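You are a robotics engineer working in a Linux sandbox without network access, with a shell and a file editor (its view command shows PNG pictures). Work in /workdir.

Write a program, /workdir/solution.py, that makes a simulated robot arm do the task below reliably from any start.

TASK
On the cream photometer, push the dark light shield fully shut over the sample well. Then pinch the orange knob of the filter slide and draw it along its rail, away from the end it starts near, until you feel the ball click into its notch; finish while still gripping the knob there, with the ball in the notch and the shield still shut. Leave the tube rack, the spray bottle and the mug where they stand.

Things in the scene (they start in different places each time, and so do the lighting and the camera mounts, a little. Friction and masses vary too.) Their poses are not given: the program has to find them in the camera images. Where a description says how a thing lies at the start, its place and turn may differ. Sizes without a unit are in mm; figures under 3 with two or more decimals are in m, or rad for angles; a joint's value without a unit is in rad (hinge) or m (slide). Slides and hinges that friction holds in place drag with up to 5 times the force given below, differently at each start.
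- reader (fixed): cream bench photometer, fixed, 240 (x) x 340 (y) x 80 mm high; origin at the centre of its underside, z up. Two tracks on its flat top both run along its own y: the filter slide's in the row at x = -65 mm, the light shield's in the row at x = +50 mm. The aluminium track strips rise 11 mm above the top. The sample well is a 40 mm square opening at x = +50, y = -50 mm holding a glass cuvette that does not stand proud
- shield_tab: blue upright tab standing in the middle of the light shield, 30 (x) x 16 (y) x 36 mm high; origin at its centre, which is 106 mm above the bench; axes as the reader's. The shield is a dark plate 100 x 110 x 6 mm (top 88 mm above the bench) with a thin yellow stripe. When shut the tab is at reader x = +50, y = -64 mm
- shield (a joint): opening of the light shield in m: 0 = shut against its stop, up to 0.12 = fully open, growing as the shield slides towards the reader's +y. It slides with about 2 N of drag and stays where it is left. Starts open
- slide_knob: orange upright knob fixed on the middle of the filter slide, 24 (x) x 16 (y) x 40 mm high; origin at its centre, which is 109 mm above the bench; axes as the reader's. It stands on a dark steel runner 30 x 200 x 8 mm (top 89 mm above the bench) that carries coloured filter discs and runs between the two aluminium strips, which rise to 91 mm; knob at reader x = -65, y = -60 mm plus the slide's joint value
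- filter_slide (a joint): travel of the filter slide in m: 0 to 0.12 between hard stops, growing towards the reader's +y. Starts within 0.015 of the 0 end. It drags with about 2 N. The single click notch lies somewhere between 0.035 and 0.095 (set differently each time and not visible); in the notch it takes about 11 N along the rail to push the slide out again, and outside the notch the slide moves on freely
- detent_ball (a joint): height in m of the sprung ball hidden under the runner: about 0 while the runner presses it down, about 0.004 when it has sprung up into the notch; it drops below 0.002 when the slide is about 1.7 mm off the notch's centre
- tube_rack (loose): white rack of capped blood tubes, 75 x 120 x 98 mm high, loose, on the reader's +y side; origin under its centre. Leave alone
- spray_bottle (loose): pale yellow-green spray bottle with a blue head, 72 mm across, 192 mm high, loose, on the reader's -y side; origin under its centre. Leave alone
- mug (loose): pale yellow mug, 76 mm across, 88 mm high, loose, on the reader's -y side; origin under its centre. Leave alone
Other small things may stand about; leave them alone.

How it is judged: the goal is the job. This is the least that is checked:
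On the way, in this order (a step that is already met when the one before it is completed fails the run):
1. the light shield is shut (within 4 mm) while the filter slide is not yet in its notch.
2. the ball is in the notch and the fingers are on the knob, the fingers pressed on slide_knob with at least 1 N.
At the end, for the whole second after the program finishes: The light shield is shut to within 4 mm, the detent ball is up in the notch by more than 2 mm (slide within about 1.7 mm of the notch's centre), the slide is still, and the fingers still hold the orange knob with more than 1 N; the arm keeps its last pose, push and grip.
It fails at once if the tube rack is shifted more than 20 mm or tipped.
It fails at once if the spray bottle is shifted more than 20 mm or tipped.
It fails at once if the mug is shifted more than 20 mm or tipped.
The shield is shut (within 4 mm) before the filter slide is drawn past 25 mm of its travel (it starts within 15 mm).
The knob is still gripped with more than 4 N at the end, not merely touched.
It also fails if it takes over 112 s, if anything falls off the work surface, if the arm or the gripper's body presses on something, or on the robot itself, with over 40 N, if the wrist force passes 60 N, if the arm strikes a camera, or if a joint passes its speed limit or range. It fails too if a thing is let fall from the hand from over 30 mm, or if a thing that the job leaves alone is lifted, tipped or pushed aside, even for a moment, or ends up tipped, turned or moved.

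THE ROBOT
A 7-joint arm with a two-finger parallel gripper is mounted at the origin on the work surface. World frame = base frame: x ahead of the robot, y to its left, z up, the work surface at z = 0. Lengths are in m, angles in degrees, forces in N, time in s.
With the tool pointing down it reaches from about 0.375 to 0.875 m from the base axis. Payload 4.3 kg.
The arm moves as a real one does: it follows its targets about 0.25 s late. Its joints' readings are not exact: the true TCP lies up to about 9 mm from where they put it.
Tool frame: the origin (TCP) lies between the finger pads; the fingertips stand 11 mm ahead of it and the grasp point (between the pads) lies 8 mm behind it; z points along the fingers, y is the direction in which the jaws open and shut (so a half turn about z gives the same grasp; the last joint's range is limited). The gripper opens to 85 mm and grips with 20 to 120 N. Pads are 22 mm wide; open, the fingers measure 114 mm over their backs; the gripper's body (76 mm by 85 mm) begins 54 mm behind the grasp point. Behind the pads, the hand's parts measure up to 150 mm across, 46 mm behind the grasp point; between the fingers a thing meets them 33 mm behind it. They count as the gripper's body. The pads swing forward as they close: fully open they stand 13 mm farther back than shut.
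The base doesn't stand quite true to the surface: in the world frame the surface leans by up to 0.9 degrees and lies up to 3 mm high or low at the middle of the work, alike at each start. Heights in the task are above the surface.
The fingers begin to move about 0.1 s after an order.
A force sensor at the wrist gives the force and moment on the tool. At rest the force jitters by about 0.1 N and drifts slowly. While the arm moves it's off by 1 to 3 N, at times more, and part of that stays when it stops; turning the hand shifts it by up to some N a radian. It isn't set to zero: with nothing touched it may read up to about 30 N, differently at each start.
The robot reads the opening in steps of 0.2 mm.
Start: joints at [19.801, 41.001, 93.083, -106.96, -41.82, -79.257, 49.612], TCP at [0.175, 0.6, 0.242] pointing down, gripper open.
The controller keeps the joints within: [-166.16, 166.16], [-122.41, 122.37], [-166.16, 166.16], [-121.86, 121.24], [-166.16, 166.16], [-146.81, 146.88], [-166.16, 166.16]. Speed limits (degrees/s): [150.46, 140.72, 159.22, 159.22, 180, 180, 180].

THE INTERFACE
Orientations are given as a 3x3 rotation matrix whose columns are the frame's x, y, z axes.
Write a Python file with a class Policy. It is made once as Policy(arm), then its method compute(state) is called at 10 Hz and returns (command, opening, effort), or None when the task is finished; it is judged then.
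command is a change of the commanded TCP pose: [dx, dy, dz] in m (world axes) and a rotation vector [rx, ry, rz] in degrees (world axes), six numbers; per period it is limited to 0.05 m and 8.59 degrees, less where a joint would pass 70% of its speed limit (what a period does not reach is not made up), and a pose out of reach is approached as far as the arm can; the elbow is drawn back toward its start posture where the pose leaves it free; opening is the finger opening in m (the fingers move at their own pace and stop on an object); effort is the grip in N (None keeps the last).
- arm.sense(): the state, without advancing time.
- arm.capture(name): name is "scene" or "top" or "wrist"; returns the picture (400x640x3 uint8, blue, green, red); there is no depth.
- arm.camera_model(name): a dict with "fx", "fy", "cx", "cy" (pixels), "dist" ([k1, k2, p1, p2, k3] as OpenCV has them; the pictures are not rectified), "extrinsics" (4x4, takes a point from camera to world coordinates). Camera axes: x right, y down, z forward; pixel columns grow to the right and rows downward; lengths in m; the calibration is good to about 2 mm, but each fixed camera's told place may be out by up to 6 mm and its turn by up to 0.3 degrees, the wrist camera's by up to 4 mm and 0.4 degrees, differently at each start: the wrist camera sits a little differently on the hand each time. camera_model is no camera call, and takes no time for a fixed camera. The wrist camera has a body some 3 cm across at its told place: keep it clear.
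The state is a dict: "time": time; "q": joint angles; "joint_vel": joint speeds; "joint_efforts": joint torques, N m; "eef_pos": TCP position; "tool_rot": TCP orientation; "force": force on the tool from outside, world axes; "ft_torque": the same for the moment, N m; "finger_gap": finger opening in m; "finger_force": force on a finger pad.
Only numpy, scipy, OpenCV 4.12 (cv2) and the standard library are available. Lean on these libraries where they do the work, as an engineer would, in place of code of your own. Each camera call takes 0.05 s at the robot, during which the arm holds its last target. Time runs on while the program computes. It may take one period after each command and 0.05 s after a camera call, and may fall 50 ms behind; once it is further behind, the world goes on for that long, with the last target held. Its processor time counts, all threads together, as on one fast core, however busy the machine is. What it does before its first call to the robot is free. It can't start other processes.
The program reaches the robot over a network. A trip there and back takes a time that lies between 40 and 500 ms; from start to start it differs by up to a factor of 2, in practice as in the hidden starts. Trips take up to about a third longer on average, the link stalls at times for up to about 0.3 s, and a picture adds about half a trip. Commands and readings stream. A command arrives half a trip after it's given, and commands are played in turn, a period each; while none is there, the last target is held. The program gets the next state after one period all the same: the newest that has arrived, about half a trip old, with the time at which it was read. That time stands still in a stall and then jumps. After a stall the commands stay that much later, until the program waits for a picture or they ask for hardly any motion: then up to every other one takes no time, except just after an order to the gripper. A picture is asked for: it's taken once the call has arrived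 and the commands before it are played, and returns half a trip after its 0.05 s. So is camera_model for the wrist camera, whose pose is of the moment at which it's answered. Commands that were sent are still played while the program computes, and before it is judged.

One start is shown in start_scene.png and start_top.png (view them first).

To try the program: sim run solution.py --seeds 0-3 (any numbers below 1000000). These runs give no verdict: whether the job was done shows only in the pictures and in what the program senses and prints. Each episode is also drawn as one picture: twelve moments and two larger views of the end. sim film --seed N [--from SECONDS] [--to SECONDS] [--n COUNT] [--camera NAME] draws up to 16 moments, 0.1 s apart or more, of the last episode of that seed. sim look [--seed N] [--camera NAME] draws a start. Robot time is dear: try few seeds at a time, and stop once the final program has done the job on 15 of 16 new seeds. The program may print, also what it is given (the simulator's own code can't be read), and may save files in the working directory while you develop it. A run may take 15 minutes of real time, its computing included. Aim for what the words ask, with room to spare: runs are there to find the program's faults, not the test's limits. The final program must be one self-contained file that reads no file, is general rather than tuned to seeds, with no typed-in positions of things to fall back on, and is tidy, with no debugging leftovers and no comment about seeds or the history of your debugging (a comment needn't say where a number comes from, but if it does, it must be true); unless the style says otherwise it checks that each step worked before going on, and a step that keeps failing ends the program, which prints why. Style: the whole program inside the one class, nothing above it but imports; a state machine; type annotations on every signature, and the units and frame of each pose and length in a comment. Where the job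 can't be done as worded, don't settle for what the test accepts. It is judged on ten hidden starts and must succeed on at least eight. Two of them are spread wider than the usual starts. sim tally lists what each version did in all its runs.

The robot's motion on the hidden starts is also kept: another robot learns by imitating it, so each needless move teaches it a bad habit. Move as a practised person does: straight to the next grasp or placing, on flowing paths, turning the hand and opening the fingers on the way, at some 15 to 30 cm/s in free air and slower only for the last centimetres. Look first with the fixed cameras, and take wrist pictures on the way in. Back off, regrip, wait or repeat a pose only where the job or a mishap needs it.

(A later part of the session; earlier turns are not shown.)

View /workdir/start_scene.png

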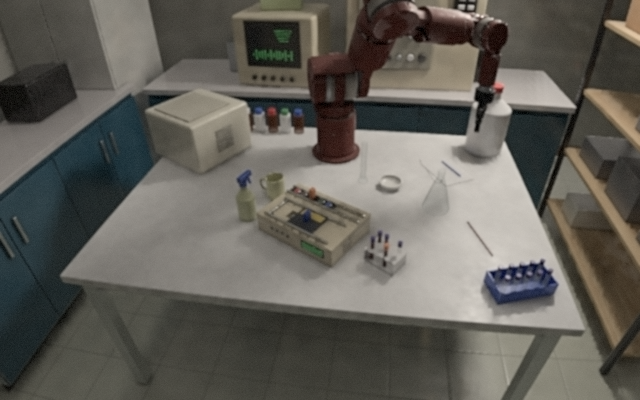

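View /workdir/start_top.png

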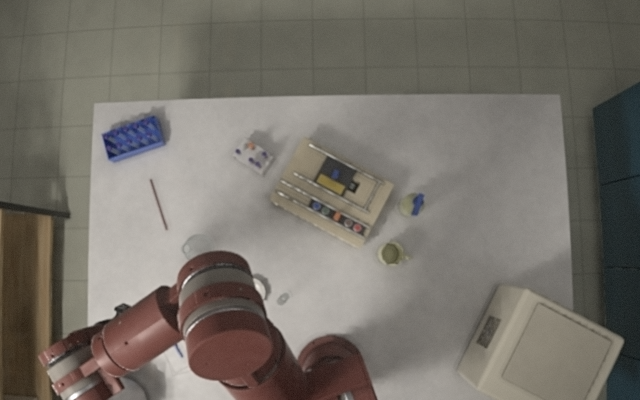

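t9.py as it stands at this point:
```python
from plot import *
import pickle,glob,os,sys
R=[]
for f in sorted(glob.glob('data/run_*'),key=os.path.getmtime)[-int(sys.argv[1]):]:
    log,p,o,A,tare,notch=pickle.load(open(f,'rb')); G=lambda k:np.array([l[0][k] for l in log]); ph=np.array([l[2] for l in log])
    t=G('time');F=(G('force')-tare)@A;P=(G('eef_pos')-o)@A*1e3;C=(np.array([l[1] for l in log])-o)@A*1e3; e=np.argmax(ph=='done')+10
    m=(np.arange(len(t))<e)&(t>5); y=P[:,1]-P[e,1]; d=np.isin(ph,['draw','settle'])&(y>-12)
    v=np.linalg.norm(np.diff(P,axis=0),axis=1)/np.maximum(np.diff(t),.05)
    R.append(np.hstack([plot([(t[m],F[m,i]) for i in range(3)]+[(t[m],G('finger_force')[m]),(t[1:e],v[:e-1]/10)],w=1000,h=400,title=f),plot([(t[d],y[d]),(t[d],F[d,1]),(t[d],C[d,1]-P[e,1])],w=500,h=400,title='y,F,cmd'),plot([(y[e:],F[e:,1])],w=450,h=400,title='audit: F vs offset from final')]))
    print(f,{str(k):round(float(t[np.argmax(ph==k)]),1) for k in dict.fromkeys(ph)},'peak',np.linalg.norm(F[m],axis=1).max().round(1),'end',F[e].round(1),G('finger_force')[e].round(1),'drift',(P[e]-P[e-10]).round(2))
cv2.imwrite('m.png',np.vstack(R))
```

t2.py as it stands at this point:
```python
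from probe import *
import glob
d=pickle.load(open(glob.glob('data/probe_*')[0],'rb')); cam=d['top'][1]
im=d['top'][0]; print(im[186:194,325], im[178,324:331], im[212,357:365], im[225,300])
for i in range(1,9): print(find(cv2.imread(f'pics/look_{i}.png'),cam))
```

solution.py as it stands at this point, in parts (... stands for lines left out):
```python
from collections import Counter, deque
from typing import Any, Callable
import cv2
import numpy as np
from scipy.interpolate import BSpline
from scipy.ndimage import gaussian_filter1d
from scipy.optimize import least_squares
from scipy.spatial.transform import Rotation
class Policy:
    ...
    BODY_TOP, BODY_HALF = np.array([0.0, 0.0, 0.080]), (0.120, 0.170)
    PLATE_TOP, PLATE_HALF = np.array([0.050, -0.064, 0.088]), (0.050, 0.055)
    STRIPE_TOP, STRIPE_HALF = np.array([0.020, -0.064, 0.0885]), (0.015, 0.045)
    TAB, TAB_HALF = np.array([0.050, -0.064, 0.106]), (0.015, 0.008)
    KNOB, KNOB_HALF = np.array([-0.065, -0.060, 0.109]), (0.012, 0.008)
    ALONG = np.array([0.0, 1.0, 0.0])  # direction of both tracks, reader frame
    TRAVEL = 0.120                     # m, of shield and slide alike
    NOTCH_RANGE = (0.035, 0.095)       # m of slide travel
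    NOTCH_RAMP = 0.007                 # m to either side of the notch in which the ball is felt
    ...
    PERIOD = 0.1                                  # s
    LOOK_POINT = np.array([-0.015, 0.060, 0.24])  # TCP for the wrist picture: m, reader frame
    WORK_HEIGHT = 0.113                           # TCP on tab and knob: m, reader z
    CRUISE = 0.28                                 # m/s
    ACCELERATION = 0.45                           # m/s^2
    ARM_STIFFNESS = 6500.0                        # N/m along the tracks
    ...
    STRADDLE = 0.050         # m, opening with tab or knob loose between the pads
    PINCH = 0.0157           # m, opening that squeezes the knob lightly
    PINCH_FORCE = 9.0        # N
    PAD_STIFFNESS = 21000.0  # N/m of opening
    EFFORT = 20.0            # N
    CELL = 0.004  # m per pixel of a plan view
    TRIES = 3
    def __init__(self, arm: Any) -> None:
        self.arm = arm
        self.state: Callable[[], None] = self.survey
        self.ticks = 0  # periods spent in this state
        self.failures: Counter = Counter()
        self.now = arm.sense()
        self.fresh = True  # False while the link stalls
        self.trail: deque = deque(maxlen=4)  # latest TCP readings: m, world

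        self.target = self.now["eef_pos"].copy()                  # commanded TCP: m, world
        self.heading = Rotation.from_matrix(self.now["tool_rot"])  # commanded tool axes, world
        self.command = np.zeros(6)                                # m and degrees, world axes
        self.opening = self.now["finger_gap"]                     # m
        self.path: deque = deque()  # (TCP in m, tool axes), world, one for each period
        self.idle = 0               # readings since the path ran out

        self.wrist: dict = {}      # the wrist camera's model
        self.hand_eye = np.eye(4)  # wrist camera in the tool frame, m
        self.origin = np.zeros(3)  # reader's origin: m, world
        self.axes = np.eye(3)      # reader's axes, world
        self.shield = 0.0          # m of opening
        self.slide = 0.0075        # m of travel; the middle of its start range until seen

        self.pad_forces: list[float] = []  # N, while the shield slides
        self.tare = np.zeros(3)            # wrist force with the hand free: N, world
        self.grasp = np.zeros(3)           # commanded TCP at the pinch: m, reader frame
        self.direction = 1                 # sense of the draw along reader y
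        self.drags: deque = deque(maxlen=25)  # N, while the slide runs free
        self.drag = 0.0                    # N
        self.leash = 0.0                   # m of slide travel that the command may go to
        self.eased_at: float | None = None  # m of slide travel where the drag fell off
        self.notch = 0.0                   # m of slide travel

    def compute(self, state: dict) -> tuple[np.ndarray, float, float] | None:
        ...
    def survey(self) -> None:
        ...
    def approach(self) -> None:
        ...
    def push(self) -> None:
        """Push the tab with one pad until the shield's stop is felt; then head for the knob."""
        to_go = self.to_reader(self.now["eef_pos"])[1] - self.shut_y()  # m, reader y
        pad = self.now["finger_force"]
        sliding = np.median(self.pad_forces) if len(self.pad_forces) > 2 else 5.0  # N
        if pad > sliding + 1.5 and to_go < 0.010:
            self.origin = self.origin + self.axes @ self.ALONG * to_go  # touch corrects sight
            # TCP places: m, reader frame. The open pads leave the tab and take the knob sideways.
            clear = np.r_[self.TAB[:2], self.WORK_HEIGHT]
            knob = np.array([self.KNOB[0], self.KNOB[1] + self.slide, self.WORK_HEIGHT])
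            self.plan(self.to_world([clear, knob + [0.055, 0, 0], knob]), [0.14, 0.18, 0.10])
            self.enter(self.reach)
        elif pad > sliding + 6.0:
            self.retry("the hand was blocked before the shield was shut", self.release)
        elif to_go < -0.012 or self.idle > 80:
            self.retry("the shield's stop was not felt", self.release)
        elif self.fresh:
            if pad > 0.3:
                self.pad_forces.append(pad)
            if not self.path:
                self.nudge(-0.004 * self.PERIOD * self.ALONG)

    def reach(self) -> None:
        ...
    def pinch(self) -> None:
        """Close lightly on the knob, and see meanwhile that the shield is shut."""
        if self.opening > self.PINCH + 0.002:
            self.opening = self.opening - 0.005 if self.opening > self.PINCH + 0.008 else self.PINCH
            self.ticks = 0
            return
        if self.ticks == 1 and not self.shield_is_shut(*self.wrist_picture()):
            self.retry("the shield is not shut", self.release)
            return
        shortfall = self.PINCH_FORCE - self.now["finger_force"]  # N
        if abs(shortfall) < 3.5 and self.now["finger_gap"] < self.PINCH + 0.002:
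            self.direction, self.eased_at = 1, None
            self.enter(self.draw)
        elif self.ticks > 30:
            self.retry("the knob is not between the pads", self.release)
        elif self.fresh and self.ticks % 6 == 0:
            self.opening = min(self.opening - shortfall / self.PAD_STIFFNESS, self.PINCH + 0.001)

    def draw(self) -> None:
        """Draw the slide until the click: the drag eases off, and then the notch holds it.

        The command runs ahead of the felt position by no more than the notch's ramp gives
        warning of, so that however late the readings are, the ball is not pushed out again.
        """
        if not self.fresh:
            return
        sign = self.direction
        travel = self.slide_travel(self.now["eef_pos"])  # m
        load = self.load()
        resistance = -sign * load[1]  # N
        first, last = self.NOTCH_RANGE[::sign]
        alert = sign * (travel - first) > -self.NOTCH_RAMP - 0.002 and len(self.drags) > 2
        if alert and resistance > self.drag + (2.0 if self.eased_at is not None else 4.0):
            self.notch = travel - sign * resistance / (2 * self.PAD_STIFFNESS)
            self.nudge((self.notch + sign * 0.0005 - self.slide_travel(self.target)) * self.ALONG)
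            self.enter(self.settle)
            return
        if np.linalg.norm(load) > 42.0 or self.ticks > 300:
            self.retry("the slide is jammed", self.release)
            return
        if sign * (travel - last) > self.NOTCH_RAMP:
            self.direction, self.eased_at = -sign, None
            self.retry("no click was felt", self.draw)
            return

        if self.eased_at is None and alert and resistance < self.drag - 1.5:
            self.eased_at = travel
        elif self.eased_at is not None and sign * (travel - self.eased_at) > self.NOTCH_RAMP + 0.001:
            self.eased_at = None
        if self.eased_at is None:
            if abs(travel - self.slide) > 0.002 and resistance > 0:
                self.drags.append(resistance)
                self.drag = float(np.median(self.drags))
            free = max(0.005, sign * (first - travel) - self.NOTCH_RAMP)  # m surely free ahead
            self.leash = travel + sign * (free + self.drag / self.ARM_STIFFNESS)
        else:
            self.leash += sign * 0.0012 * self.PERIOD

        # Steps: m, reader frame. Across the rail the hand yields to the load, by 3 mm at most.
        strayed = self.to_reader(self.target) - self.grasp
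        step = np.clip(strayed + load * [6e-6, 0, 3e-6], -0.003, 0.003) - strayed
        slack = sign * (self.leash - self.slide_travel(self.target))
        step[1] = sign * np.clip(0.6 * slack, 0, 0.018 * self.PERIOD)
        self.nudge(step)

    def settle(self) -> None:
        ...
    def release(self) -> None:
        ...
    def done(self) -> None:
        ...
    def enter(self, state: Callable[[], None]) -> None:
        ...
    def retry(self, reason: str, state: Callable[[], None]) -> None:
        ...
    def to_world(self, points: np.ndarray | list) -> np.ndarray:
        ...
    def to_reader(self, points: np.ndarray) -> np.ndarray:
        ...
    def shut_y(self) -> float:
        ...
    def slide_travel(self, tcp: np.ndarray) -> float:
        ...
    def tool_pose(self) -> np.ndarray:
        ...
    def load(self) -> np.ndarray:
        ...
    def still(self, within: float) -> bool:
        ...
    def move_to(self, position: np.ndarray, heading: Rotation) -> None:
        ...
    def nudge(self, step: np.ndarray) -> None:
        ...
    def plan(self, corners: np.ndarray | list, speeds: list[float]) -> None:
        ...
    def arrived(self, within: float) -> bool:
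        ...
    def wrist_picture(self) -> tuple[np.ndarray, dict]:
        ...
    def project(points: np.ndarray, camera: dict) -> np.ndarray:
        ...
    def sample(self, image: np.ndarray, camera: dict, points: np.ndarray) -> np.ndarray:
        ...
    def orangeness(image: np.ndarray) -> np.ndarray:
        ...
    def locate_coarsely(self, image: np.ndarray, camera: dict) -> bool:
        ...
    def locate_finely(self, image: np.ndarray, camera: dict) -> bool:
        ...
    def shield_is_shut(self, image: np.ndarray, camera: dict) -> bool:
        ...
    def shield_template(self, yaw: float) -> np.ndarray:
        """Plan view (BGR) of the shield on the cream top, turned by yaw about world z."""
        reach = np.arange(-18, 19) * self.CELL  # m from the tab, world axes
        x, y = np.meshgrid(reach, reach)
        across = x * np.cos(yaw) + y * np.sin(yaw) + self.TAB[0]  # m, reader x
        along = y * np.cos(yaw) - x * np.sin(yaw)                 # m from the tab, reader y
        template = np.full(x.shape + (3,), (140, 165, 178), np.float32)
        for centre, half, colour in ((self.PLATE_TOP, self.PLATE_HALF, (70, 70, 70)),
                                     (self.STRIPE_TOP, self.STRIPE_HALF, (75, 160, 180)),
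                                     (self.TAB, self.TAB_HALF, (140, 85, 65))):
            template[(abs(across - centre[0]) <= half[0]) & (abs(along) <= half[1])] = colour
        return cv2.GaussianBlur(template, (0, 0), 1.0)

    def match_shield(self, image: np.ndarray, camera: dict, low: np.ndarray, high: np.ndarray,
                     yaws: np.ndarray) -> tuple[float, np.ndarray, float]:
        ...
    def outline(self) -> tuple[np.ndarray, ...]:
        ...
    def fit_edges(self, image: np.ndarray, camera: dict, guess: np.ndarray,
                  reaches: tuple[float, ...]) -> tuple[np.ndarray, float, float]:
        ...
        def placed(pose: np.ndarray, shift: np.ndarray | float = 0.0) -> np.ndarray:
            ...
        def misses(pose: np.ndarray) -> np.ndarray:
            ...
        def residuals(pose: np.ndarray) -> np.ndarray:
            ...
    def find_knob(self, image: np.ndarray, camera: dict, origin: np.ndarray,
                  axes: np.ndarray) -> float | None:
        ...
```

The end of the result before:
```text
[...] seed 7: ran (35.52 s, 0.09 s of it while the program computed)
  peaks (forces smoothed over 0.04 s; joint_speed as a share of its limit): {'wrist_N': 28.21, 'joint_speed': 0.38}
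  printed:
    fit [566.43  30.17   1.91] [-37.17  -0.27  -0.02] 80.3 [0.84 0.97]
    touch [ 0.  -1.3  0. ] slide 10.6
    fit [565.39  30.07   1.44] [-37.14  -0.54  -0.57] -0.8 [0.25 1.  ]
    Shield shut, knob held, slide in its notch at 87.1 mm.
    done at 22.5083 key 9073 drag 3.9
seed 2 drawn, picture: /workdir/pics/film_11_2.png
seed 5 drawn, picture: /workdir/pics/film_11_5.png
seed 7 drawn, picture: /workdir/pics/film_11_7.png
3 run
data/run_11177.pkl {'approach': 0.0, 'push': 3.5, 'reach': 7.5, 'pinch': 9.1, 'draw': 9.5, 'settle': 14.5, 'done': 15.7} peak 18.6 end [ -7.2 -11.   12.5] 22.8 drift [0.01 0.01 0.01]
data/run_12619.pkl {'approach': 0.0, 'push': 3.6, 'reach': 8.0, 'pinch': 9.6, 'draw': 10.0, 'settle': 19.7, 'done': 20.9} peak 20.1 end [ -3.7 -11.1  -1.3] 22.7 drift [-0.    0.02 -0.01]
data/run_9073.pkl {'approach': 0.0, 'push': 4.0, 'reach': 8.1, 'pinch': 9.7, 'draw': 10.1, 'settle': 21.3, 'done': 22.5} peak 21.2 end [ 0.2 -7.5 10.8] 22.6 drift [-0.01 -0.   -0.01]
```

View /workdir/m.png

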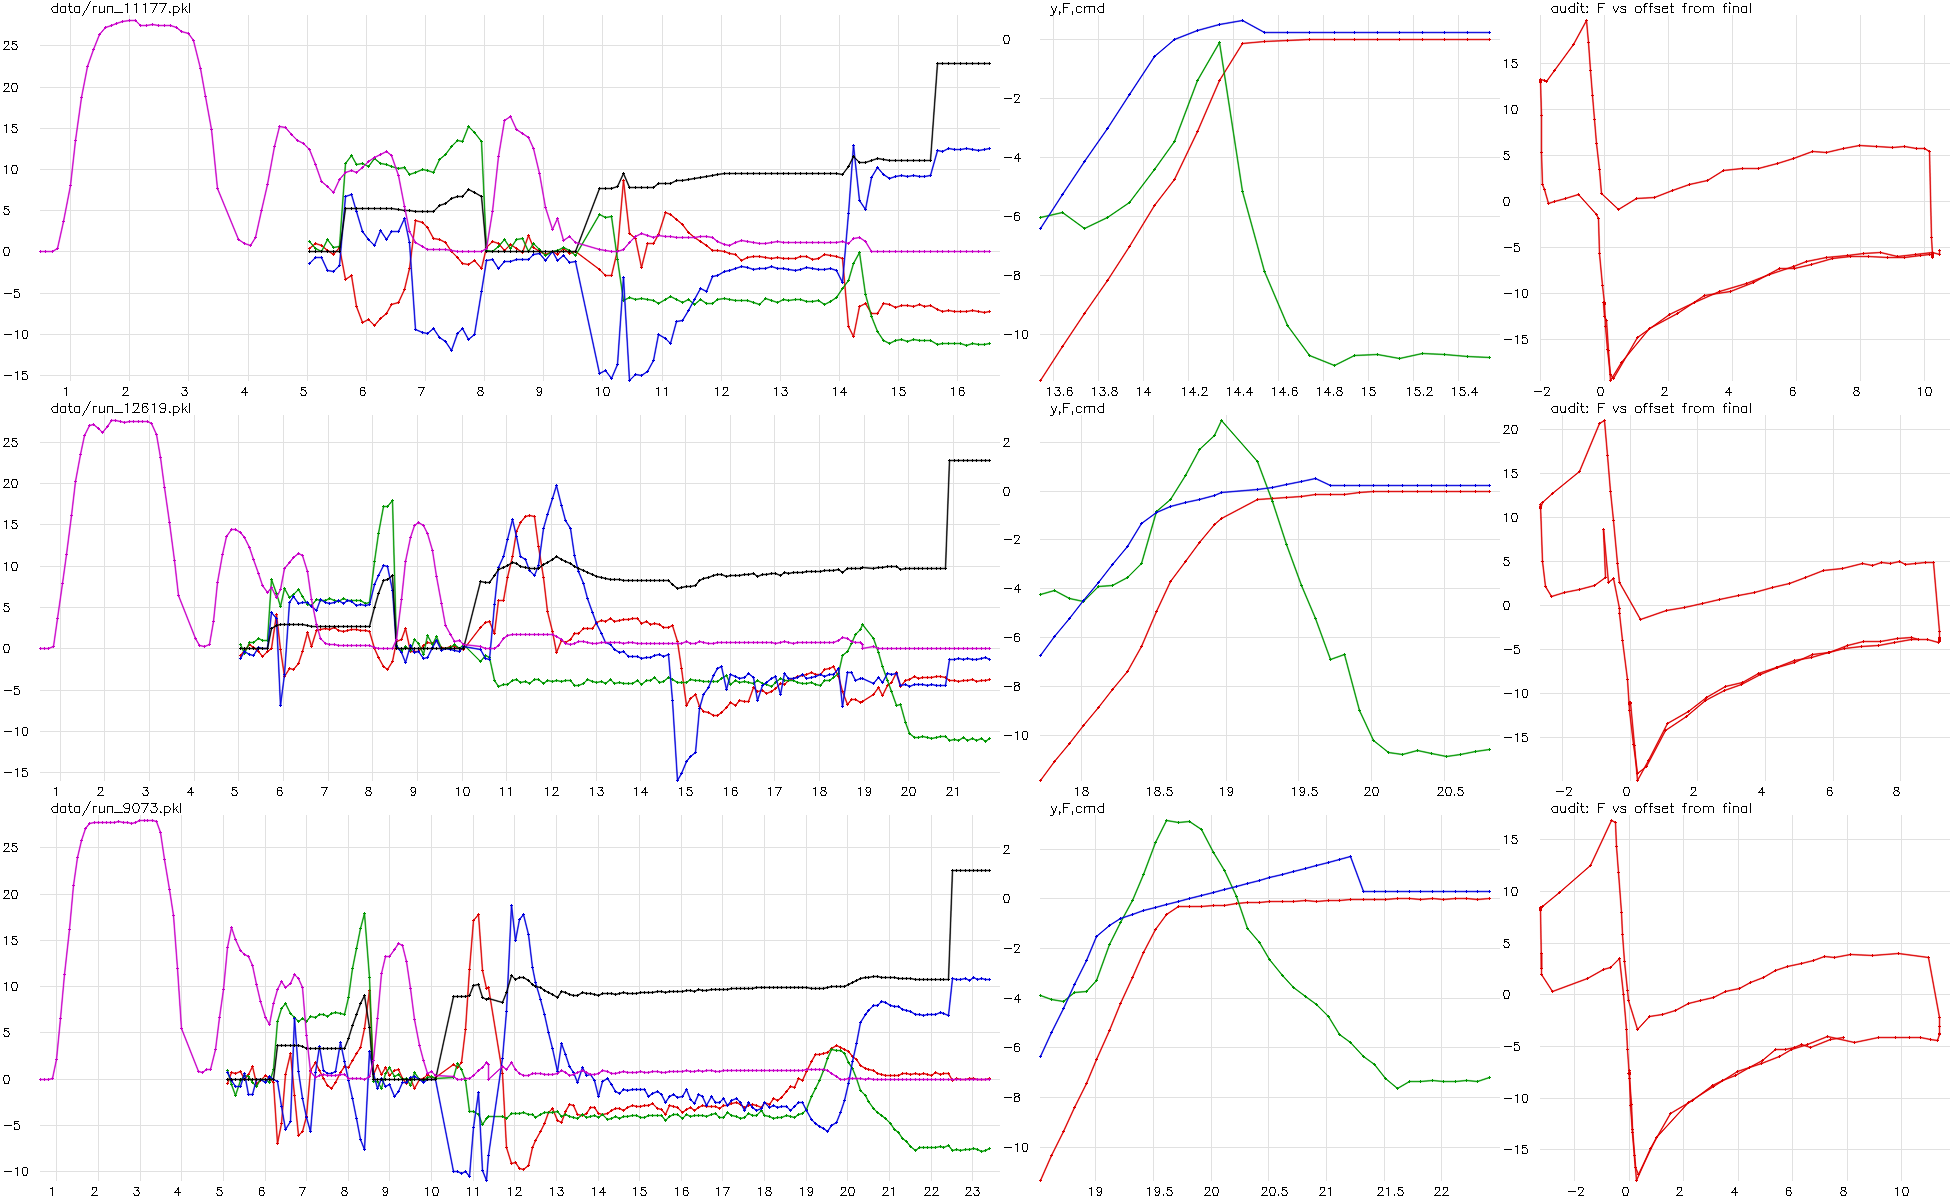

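```bash
cd /workdir; python3 - <<'E'
s=open('solution.py').read()
def rep(a,b):
    global s
    assert s.count(a)==1,a
    s=s.replace(a,b)
rep('''            self.nudge((self.notch + sign * 0.0005 - self.slide_travel(self.target)) * self.ALONG)
''','''            # The joints' friction keeps the pull on unless the command goes a little behind.
            self.nudge((self.notch - sign * 0.001 - self.slide_travel(self.target)) * self.ALONG)
''')
rep("is not None else 4.0","is not None else 6.0")
rep("sign * 0.0012 * self.PERIOD","sign * 0.0015 * self.PERIOD")
rep("elif pad > sliding + 6.0:","elif len(self.pad_forces) > 1 and min(self.pad_forces[-2:]) > sliding + 6.0:")
rep("if self.ticks == 1 and not","if self.fresh and self.ticks == 1 and not")
rep('''  # touch corrects sight
''','''  # touch corrects sight
            self.slide = max(self.slide, 0.002)  # so the pinch cannot press it on its end stop
''')
open('solution.py','w').write(s)
E
for s in $(seq 100 131); do f=$(sim look --seed $s --camera top | awk '{print $2}'); cp $f data/top_$s.png; done
cat > t10.py <<'E'
from solution import *
import pickle,glob
d=pickle.load(open(glob.glob('data/probe_*')[0],'rb'))
class A:
    def sense(s): return d['st']
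class Q(Policy):
    def match_shield(s,*a):
        r=super().match_shield(*a); s.sc=r[0]; return r
T=[]
for f in sorted(glob.glob('data/top_*')):
    P=Q(A()); im=cv2.imread(f); c=d['top'][1]; ok=P.locate_coarsely(im.astype('f4'),c)
    print(f[-7:-4],ok,round(P.sc,2),(P.origin[:2]*1e3).round(),round(np.degrees(np.arctan2(P.axes[1,0],P.axes[0,0]))),round(P.shield,3),'rknob',min(np.linalg.norm(P.to_world(P.KNOB+[0,y,0])[:2]) for y in(0,.1)).round(3))
    B=np.array([[-.12,-.17,.08],[.12,-.17,.08],[.12,.17,.08],[-.12,.17,.08]]); cv2.polylines(im,[P.project(P.to_world(B),c).astype('i4')],True,(0,255,0)); T.append(im[100:310,190:440])
cv2.imwrite('m.png',np.vstack([np.hstack(T[i:i+8]) for i in range(0,32,8)]))
E
python3 t10.py
```

View /workdir/m.png

```text
100 True 0.9 [574.   5.] -34 0.058 rknob 0.487
101 True 0.89 [613.  59.] 27 0.058 rknob 0.541
102 True 0.9 [601.  51.] -21 0.054 rknob 0.519
103 True 0.91 [606. -92.] 0 0.072 rknob 0.543
104 True 0.92 [595. 104.] 7 0.098 rknob 0.539
105 True 0.86 [550.  18.] 0 0.07 rknob 0.487
106 True 0.96 [ 511. -238.] -7 0.06 rknob 0.49
107 True 0.9 [652.  87.] 34 0.108 rknob 0.582
108 True 0.85 [550.  74.] 7 0.088 rknob 0.491
109 True 0.93 [541.   7.] -14 0.11 rknob 0.465
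110 True 0.91 [565.   6.] 7 0.08 rknob 0.496
111 True 0.89 [638.  25.] 6 0.062 rknob 0.572
112 True 0.87 [557.  62.] -16 0.102 rknob 0.478
113 True 0.88 [ 576. -107.] 27 0.1 rknob 0.51
114 True 0.93 [ 530. -144.] 0 0.052 rknob 0.476
115 True 0.84 [ 631. -106.] 18 0.084 rknob 0.563
116 True 0.89 [653.  70.] 7 0.084 rknob 0.592
117 True 0.86 [ 559. -213.] -6 0.094 rknob 0.526
118 True 0.92 [644.   9.] -14 0.112 rknob 0.568
119 True 0.92 [593. 156.] 16 0.108 rknob 0.548
120 True 0.89 [569. -22.] 7 0.08 rknob 0.499
121 True 0.89 [566. -14.] 14 0.058 rknob 0.494
122 True 0.93 [558.  -3.] -12 0.106 rknob 0.485
123 True 0.91 [ 510. -211.] -27 0.102 rknob 0.486
124 True 0.88 [554.  17.] -7 0.066 rknob 0.483
125 True 0.92 [ 595. -134.] -7 0.06 rknob 0.542
126 True 0.91 [506.  86.] 14 0.058 rknob 0.447
127 True 0.9 [ 473. -147.] 7 0.052 rknob 0.419
128 True 0.86 [ 553. -111.] -12 0.074 rknob 0.501
129 True 0.89 [626.  -8.] 0 0.06 rknob 0.562
130 True 0.93 [ 516. -163.] -30 0.05 rknob 0.467
131 True 0.9 [678. -24.] 0 0.1 rknob 0.613
```

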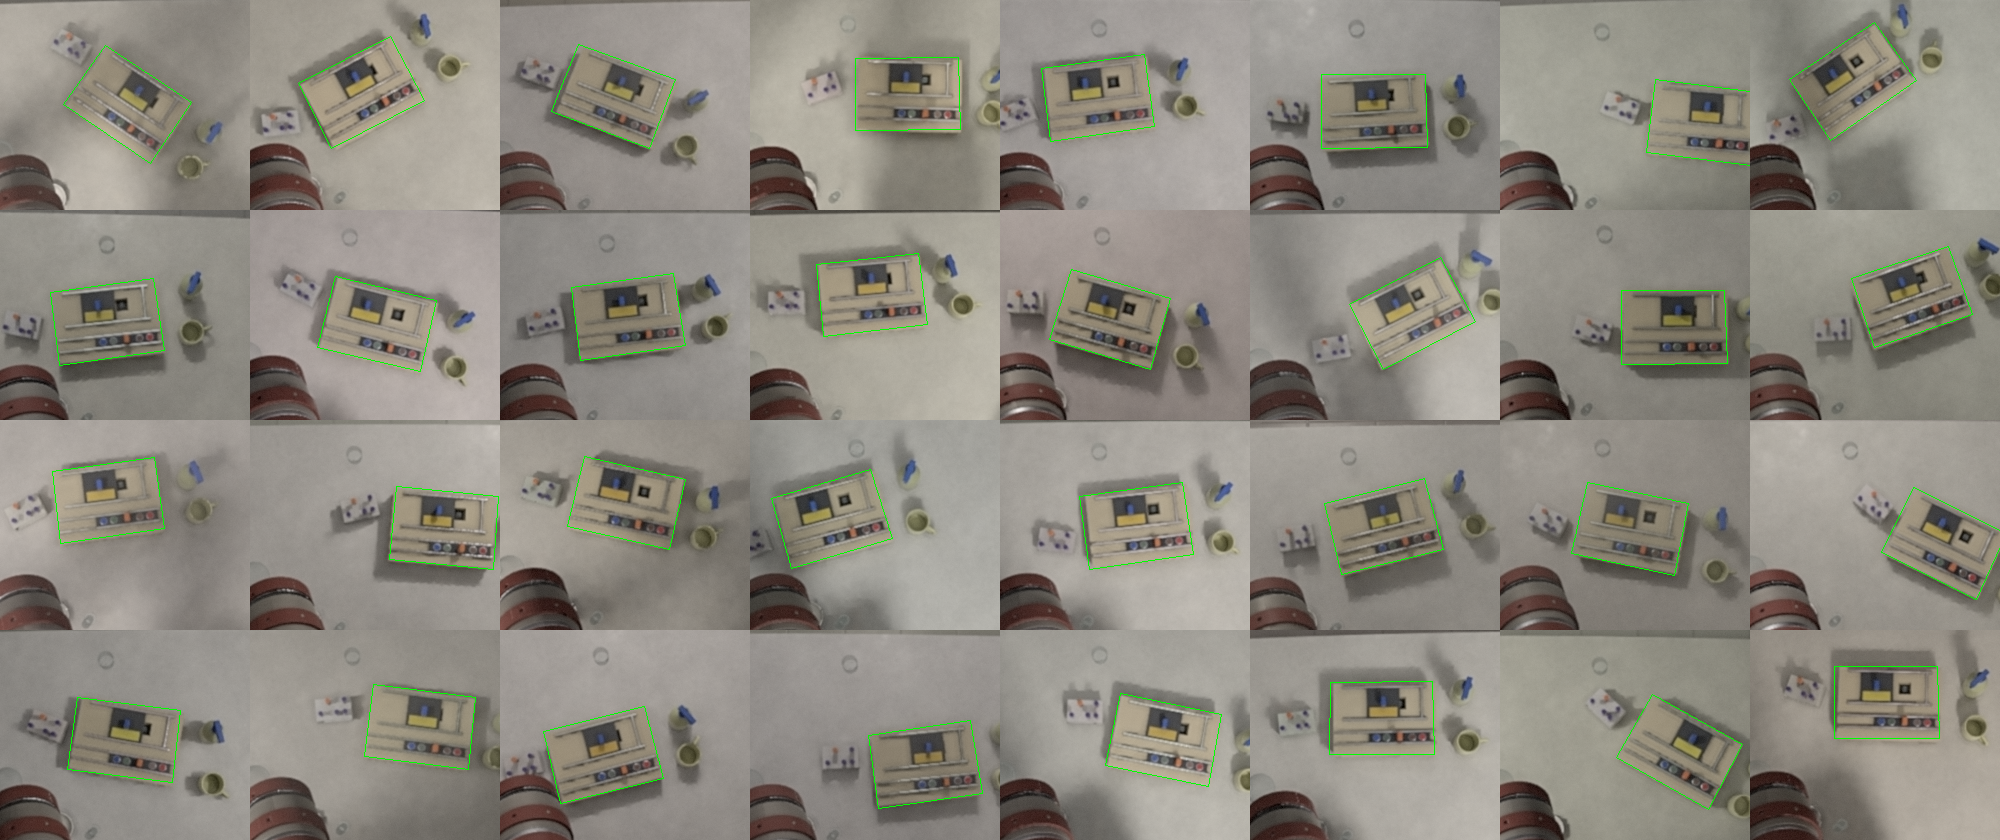

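```bash
cd /workdir; python3 - <<'E'
s=open('solution.py').read()
a='''            template[(abs(across - centre[0]) <= half[0]) & (abs(along) <= half[1])] = colour
'''
assert a in s
s=s.replace(a,'''            inside = np.minimum(half[0] - abs(across - centre[0]), half[1] - abs(along))  # m
            template += np.clip(inside / self.CELL + 0.5, 0, 1)[..., None] * (colour - template)
''')
open('solution.py','w').write(s)
E
python3 t10.py | awk '{printf "%s | ", $0} NR%2==0{print ""}'; cat solution.py wrap.txt > dev.py; sim run dev.py --seeds 127,106,107; python3 t9.py 3
```

View /workdir/m.png

```text
100 True 0.9 [574.   5.] -34 0.058 rknob 0.487 | 101 True 0.89 [611.  61.] 28 0.054 rknob 0.539 | 
102 True 0.9 [601.  51.] -21 0.054 rknob 0.519 | 103 True 0.91 [606. -92.] 0 0.072 rknob 0.543 | 
104 True 0.93 [594. 103.] 6 0.1 rknob 0.537 | 105 True 0.86 [550.  21.] 3 0.068 rknob 0.487 | 
106 True 0.96 [ 511. -237.] -6 0.058 rknob 0.489 | 107 True 0.9 [652.  87.] 34 0.108 rknob 0.582 | 
108 True 0.85 [549.  71.] 6 0.092 rknob 0.491 | 109 True 0.93 [539.   7.] -15 0.112 rknob 0.462 | 
110 True 0.91 [564.   5.] 6 0.082 rknob 0.497 | 111 True 0.89 [638.  24.] 4 0.064 rknob 0.573 | 
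112 True 0.87 [558.  62.] -15 0.1 rknob 0.481 | 113 True 0.88 [ 576. -110.] 26 0.104 rknob 0.51 | 
114 True 0.93 [ 530. -147.] -3 0.058 rknob 0.479 | 115 True 0.84 [ 631. -106.] 20 0.082 rknob 0.563 | 
116 True 0.89 [653.  69.] 6 0.086 rknob 0.593 | 117 True 0.87 [ 560. -210.] -4 0.09 rknob 0.525 | 
118 True 0.92 [646.   9.] -12 0.11 rknob 0.571 | 119 True 0.92 [592. 155.] 15 0.11 rknob 0.548 | 
120 True 0.89 [568. -25.] 6 0.084 rknob 0.5 | 121 True 0.89 [566. -14.] 14 0.058 rknob 0.494 | 
122 True 0.93 [560.  -2.] -10 0.104 rknob 0.487 | 123 True 0.91 [ 511. -209.] -26 0.102 rknob 0.487 | 
124 True 0.88 [554.  16.] -9 0.068 rknob 0.482 | 125 True 0.92 [ 595. -134.] -9 0.062 rknob 0.544 | 
126 True 0.91 [506.  87.] 15 0.056 rknob 0.446 | 127 True 0.91 [ 473. -149.] 6 0.056 rknob 0.421 | 
128 True 0.86 [ 553. -111.] -12 0.074 rknob 0.501 | 129 True 0.88 [626.  -8.] 0 0.06 rknob 0.562 | 
130 True 0.93 [ 516. -163.] -30 0.05 rknob 0.467 | 131 True 0.89 [677. -27.] -2 0.104 rknob 0.613 | 
seed 127: ran (32.79 s, 0.08 s of it while the program computed)
  peaks (forces smoothed over 0.04 s; joint_speed as a share of its limit): {'wrist_N': 42.51, 'joint_speed': 0.46}
  printed:
    fit [ 479.86 -142.49   -1.18] [ 6.62 -0.36  0.02] 52.9 [0.86 0.95]
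    touch [ 0.   -1.27  0.  ] slide 2.0
    fit [ 480.54 -141.87   -0.  ] [ 6.65 -0.84 -0.07] -0.8 [0.23 1.  ]
    Shield shut, knob held, slide in its notch at 69.9 mm.
    done at 19.7417 key 18211 drag 8.4
seed 106: ran (28.66 s, 0.1 s of it while the program computed)
  peaks (forces smoothed over 0.04 s; joint_speed as a share of its limit): {'wrist_N': 32.28, 'joint_speed': 0.5}
  printed:
    fit [ 498.41 -214.64    3.1 ] [-6.25 -0.47  0.02] 53.4 [0.83 0.97]
    touch [0.   1.51 0.  ] slide 3.1
    fit [ 499.66 -213.48    4.02] [-6.04 -0.81 -0.17] -0.9 [0.22 1.  ]
    Shield shut, knob held, slide in its notch at 42.7 mm.
    done at 15.6667 key 3101 drag 7.6
seed 107: ran (30.15 s, 0.08 s of it while the program computed)
  peaks (forces smoothed over 0.04 s; joint_speed as a share of its limit): {'wrist_N': 49.38, 'joint_speed': 0.18}
  printed:
    fit [630.52  91.65   0.17] [34.52 -0.49 -0.03] 103.1 [0.86 1.  ]
    touch [-0.    1.38  0.  ] slide 2.0
    fit [630.25  93.06   2.11] [34.75 -0.98 -0.06] -0.6 [0.23 1.  ]
    Shield shut, knob held, slide in its notch at 40.2 mm.
    done at 17.2083 key 4736 drag 5.2
seed 106 drawn, picture: /workdir/pics/film_14_106.png
seed 107 drawn, picture: /workdir/pics/film_14_107.png
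seed 127 drawn, picture: /workdir/pics/film_14_127.png
3 run
data/run_3101.pkl {'approach': 0.0, 'push': 5.0, 'reach': 8.6, 'pinch': 10.2, 'draw': 10.6, 'settle': 14.6, 'done': 15.7} peak 25.5 end [  2.3 -12.4   8.2] 22.6 drift [-0.    0.01 -0.  ]
data/run_4736.pkl {'approach': 0.0, 'push': 3.8, 'reach': 8.2, 'pinch': 9.8, 'draw': 10.2, 'settle': 16.1, 'done': 17.2} peak 30.6 end [ 5.  -2.4  4.8] 22.9 drift [ 0.01 -0.    0.  ]
data/run_18211.pkl {'approach': 0.0, 'push': 4.6, 'reach': 9.3, 'pinch': 10.9, 'draw': 11.3, 'settle': 18.5, 'done': 19.7} peak 40.1 end [ -6.5 -11.4  19.9] 22.5 drift [-0.    0.    0.01]
```

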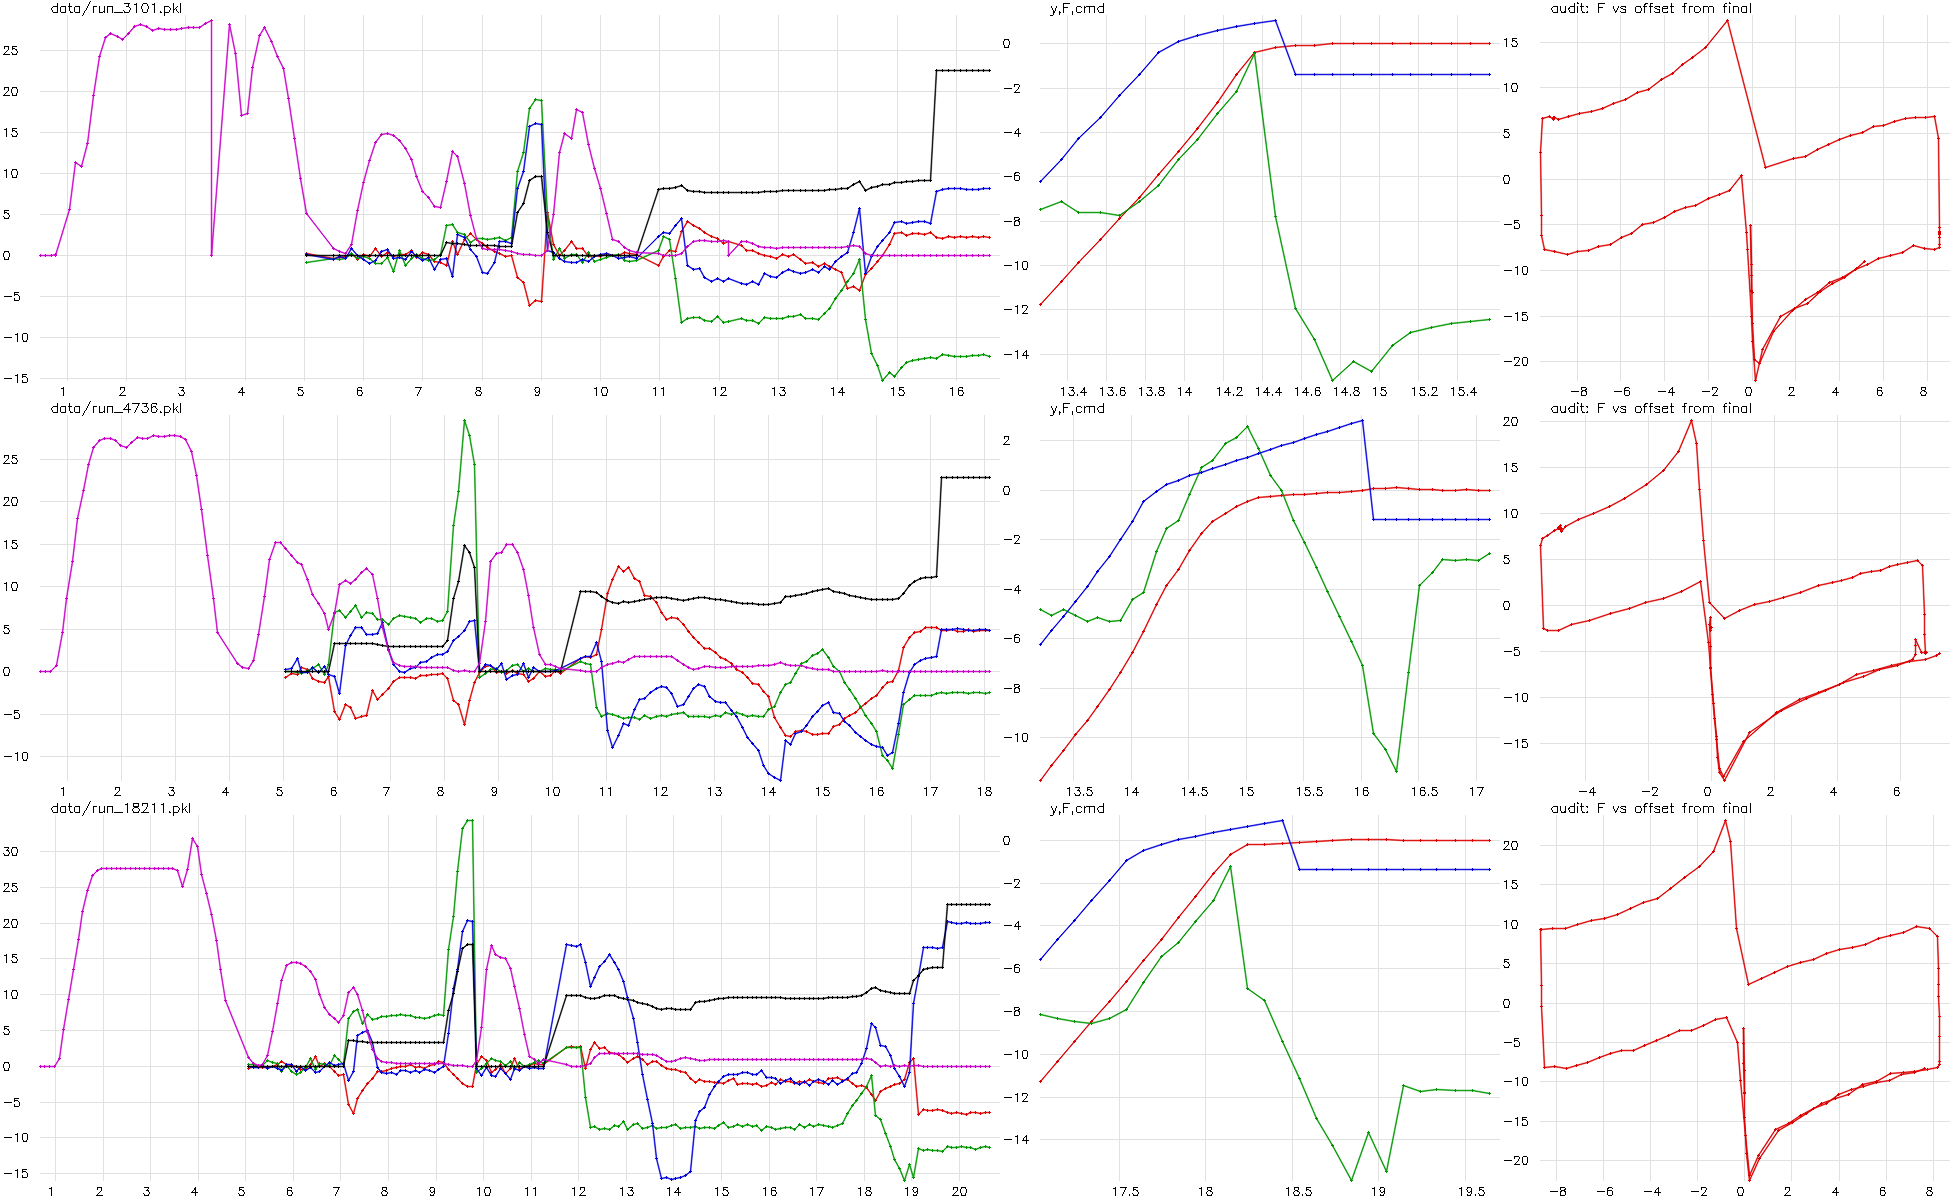

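```bash
cd /workdir; python3 - <<'E'
s=open('solution.py').read()
def rep(a,b):
    global s
    assert s.count(a)==1,a
    s=s.replace(a,b)
rep("self.nudge(-0.004 * self.PERIOD * self.ALONG)","self.nudge(-0.003 * self.PERIOD * self.ALONG)  # creep: the stop is felt late")
rep('''            self.origin = self.origin + self.axes @ self.ALONG * to_go''','''            self.opening += 0.006  # the fingers take the load off sooner than the arm can
            self.origin = self.origin + self.axes @ self.ALONG * to_go''')
open('solution.py','w').write(s)
w=open('wrap.txt').read()
short=w.replace("(10,0),(20,.0005),(40,-.0005),(40,.0005),(5,0)","(10,0),(3,0)")
open('dev_lag.py','w').write(s+short+'''
B2=Policy
class Policy(B2):
    q=[]
    def wrist_picture(s):
        r=super().wrist_picture(); s.q=[s.now]*3; return r
    def compute(s,st):
        s.q=(s.q+[st])[-4:]; return super().compute(s.q[0])
''')
open('dev_fault.py','w').write(s+w.replace("(20,.0005),(40,-.0005),(40,.0005)","(16,.0005),(30,-.0005)")+'''
B2=Policy
class Policy(B2):
    n=0; k=0
    def shield_is_shut(s,*a):
        s.n+=1; return super().shield_is_shut(*a) and s.n>1
    def settle(s):
        s.k+=1
        if s.k<5: s.nudge(.0018*s.ALONG)
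        super().settle()
''')
E
sim run dev_lag.py --seeds 127; sim run dev_fault.py --seeds 107; python3 t9.py 2
```

View /workdir/m.png

```text
seed 127: ran (27.49 s, 0.08 s of it while the program computed)
  peaks (forces smoothed over 0.04 s; joint_speed as a share of its limit): {'wrist_N': 46.24, 'joint_speed': 0.46}
  printed:
    fit [ 479.72 -142.89   -0.99] [ 6.42 -0.37  0.08] 53.0 [0.86 0.95]
    touch [-0.   -0.55  0.  ] slide 2.0
    fit [ 480.9  -142.41    0.3 ] [ 6.67 -0.89 -0.15] -0.8 [0.24 1.  ]
    Shield shut, knob held, slide in its notch at 69.5 mm.
    done at 24.3417 key 18211 drag 8.2
seed 127 drawn, picture: /workdir/pics/film_15_127.png
1 run
seed 107: ran (21.78 s, 0.08 s of it while the program computed)
  peaks (forces smoothed over 0.04 s; joint_speed as a share of its limit): {'wrist_N': 24.86, 'joint_speed': 0.18}
  printed:
    fit [630.52  91.65   0.17] [34.52 -0.49 -0.03] 103.1 [0.86 1.  ]
    touch [0.   1.42 0.  ] slide 2.0
    fit [630.27  93.07   2.13] [34.78 -1.04 -0.06] -0.6 [0.23 1.  ]
    Trying again after pinch: the shield is not shut.
    fit [658.97  49.91  -0.23] [34.47 -0.2   0.04] 102.4 [0.5  0.15]
    Trying again after approach: the wrist camera does not show the photometer clearly.
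    fit [658.27  50.91  -0.85] [34.51 -0.01  0.04] 102.8 [0.5  0.25]
    Trying again after approach: the wrist camera does not show the photometer clearly.
    fit [658.05  51.    -0.83] [34.51 -0.06  0.01] 102.5 [0.5  0.25]
    Giving up in approach: the wrist camera does not show the photometer clearly.
    done at 14.0083 key 4736 drag 0.0
seed 107 drawn, picture: /workdir/pics/film_16_107.png
1 run
data/run_18211.pkl {'approach': 0.0, 'push': 4.6, 'reach': 9.9, 'pinch': 11.8, 'draw': 12.2, 'settle': 22.8, 'done': 24.3} peak 47.4 end [-14.4 -10.4  22.9] 22.7 drift [-0.01  0.   -0.01]
Traceback (most recent call last):
  File "/workdir/t9.py", line 9, in <module>
    R.append(np.hstack([plot([(t[m],F[m,i]) for i in range(3)]+[(t[m],G('finger_force')[m]),(t[1:e],v[:e-1]/10)],w=1000,h=400,title=f),plot([(t[d],y[d]),(t[d],F[d,1]),(t[d],C[d,1]-P[e,1])],w=500,h=400,title='y,F,cmd'),plot([(y[e:],F[e:,1])],w=450,h=400,title='audit: F vs offset from final')]))
                                                                                                                                       ~~~~^^^^^^^^^^^^^^^^^^^^^^^^^^^^^^^^^^^^^^^^^^^^^^^^^^^^^^^^^^^^^^^^^^^^^^^^^^^^^^
  File "/workdir/plot.py", line 4, in plot
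    x0,x1,y0,y1=X.min(),X.max()+1e-9,Y.min(),Y.max()+1e-9
                ~~~~~^^
ValueError: zero-size array to reduction operation minimum which has no identity
```

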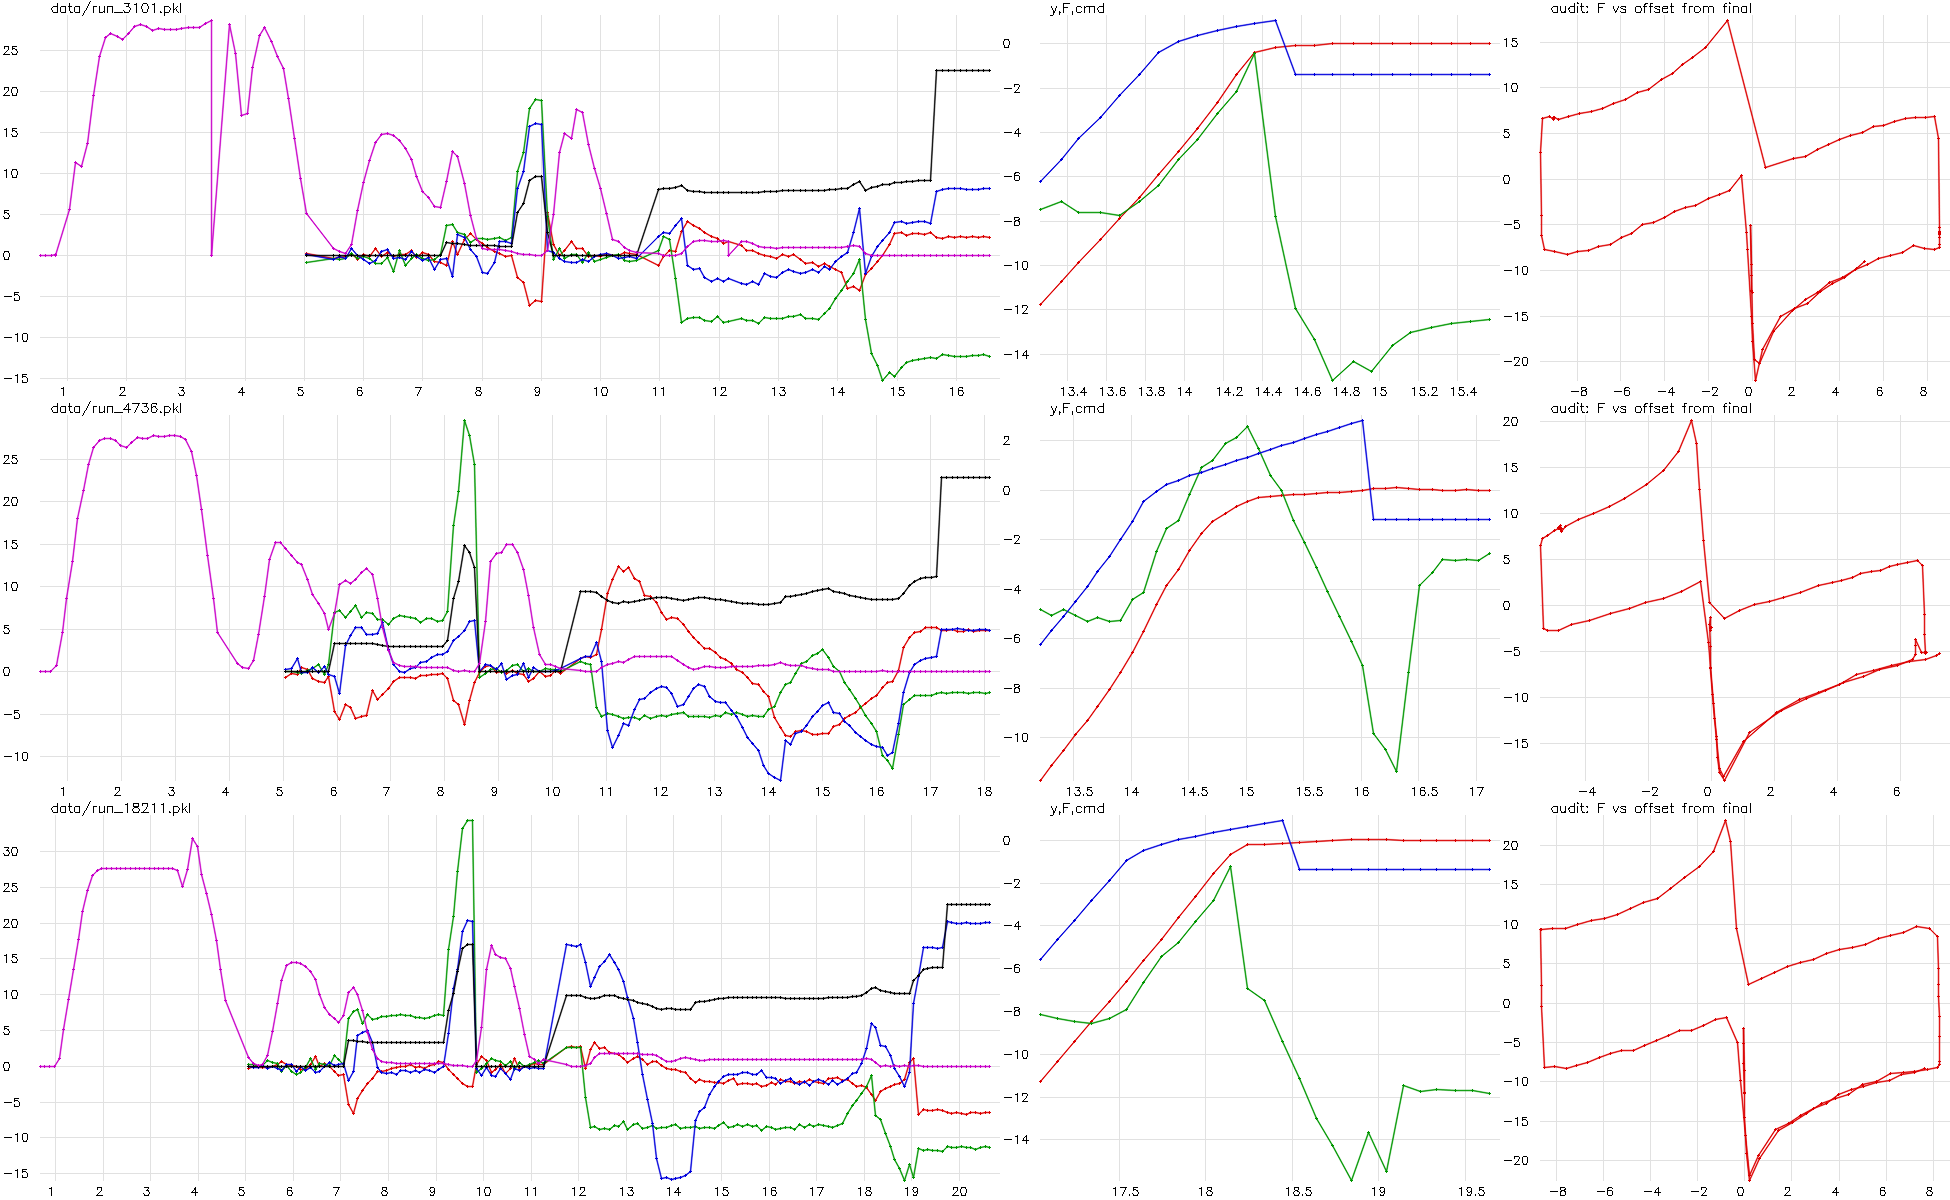

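```bash
cd /workdir; python3 - <<'E'
s=old=open('solution.py').read()
def rep(a,b):
    global s
    assert s.count(a)==1,a
    s=s.replace(a,b)
rep('''            self.slide = max(self.slide, 0.002)''','''            self.shield = 0.0
            self.slide = max(self.slide, 0.002)''')
rep('''                self.pad_forces.append(pad)
''','''                self.pad_forces.append(pad)
                self.shield = min(self.shield, max(to_go, 0.0))
''')
open('solution.py','w').write(s)
f=open('dev_fault.py').read(); assert old in f; open('dev_fault.py','w').write(f.replace(old,s))
E
sim run dev_fault.py --seeds 107; python3 t9.py 1
```

View /workdir/m.png

```text
seed 107: ran (38.36 s, 0.08 s of it while the program computed)
  peaks (forces smoothed over 0.04 s; joint_speed as a share of its limit): {'wrist_N': 34.44, 'joint_speed': 0.18}
  printed:
    fit [630.52  91.65   0.17] [34.52 -0.49 -0.03] 103.1 [0.86 1.  ]
    touch [0.   1.42 0.  ] slide 2.0
    fit [630.27  93.07   2.13] [34.78 -1.04 -0.06] -0.6 [0.23 1.  ]
    Trying again after pinch: the shield is not shut.
    fit [629.98  92.57   0.34] [34.45 -0.44 -0.08] -0.1 [0.84 1.  ]
    touch [0.   0.33 0.  ] slide 2.0
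    fit [630.32  92.88   2.12] [34.72 -0.95 -0.05] -0.6 [0.23 1.  ]
    Trying again after settle: the slide does not stay in the notch.
    Shield shut, knob held, slide in its notch at 39.9 mm.
    done at 30.825 key 4736 drag 5.4
seed 107 drawn, picture: /workdir/pics/film_17_107.png
1 run
data/run_4736.pkl {'approach': 0.0, 'push': 3.8, 'reach': 8.4, 'pinch': 9.9, 'release': 10.4, 'draw': 19.3, 'settle': 25.2, 'done': 30.8} peak 30.5 end [ 7.7 -5.9 -3.4] 22.9 drift [-0. -0.  0.]
```

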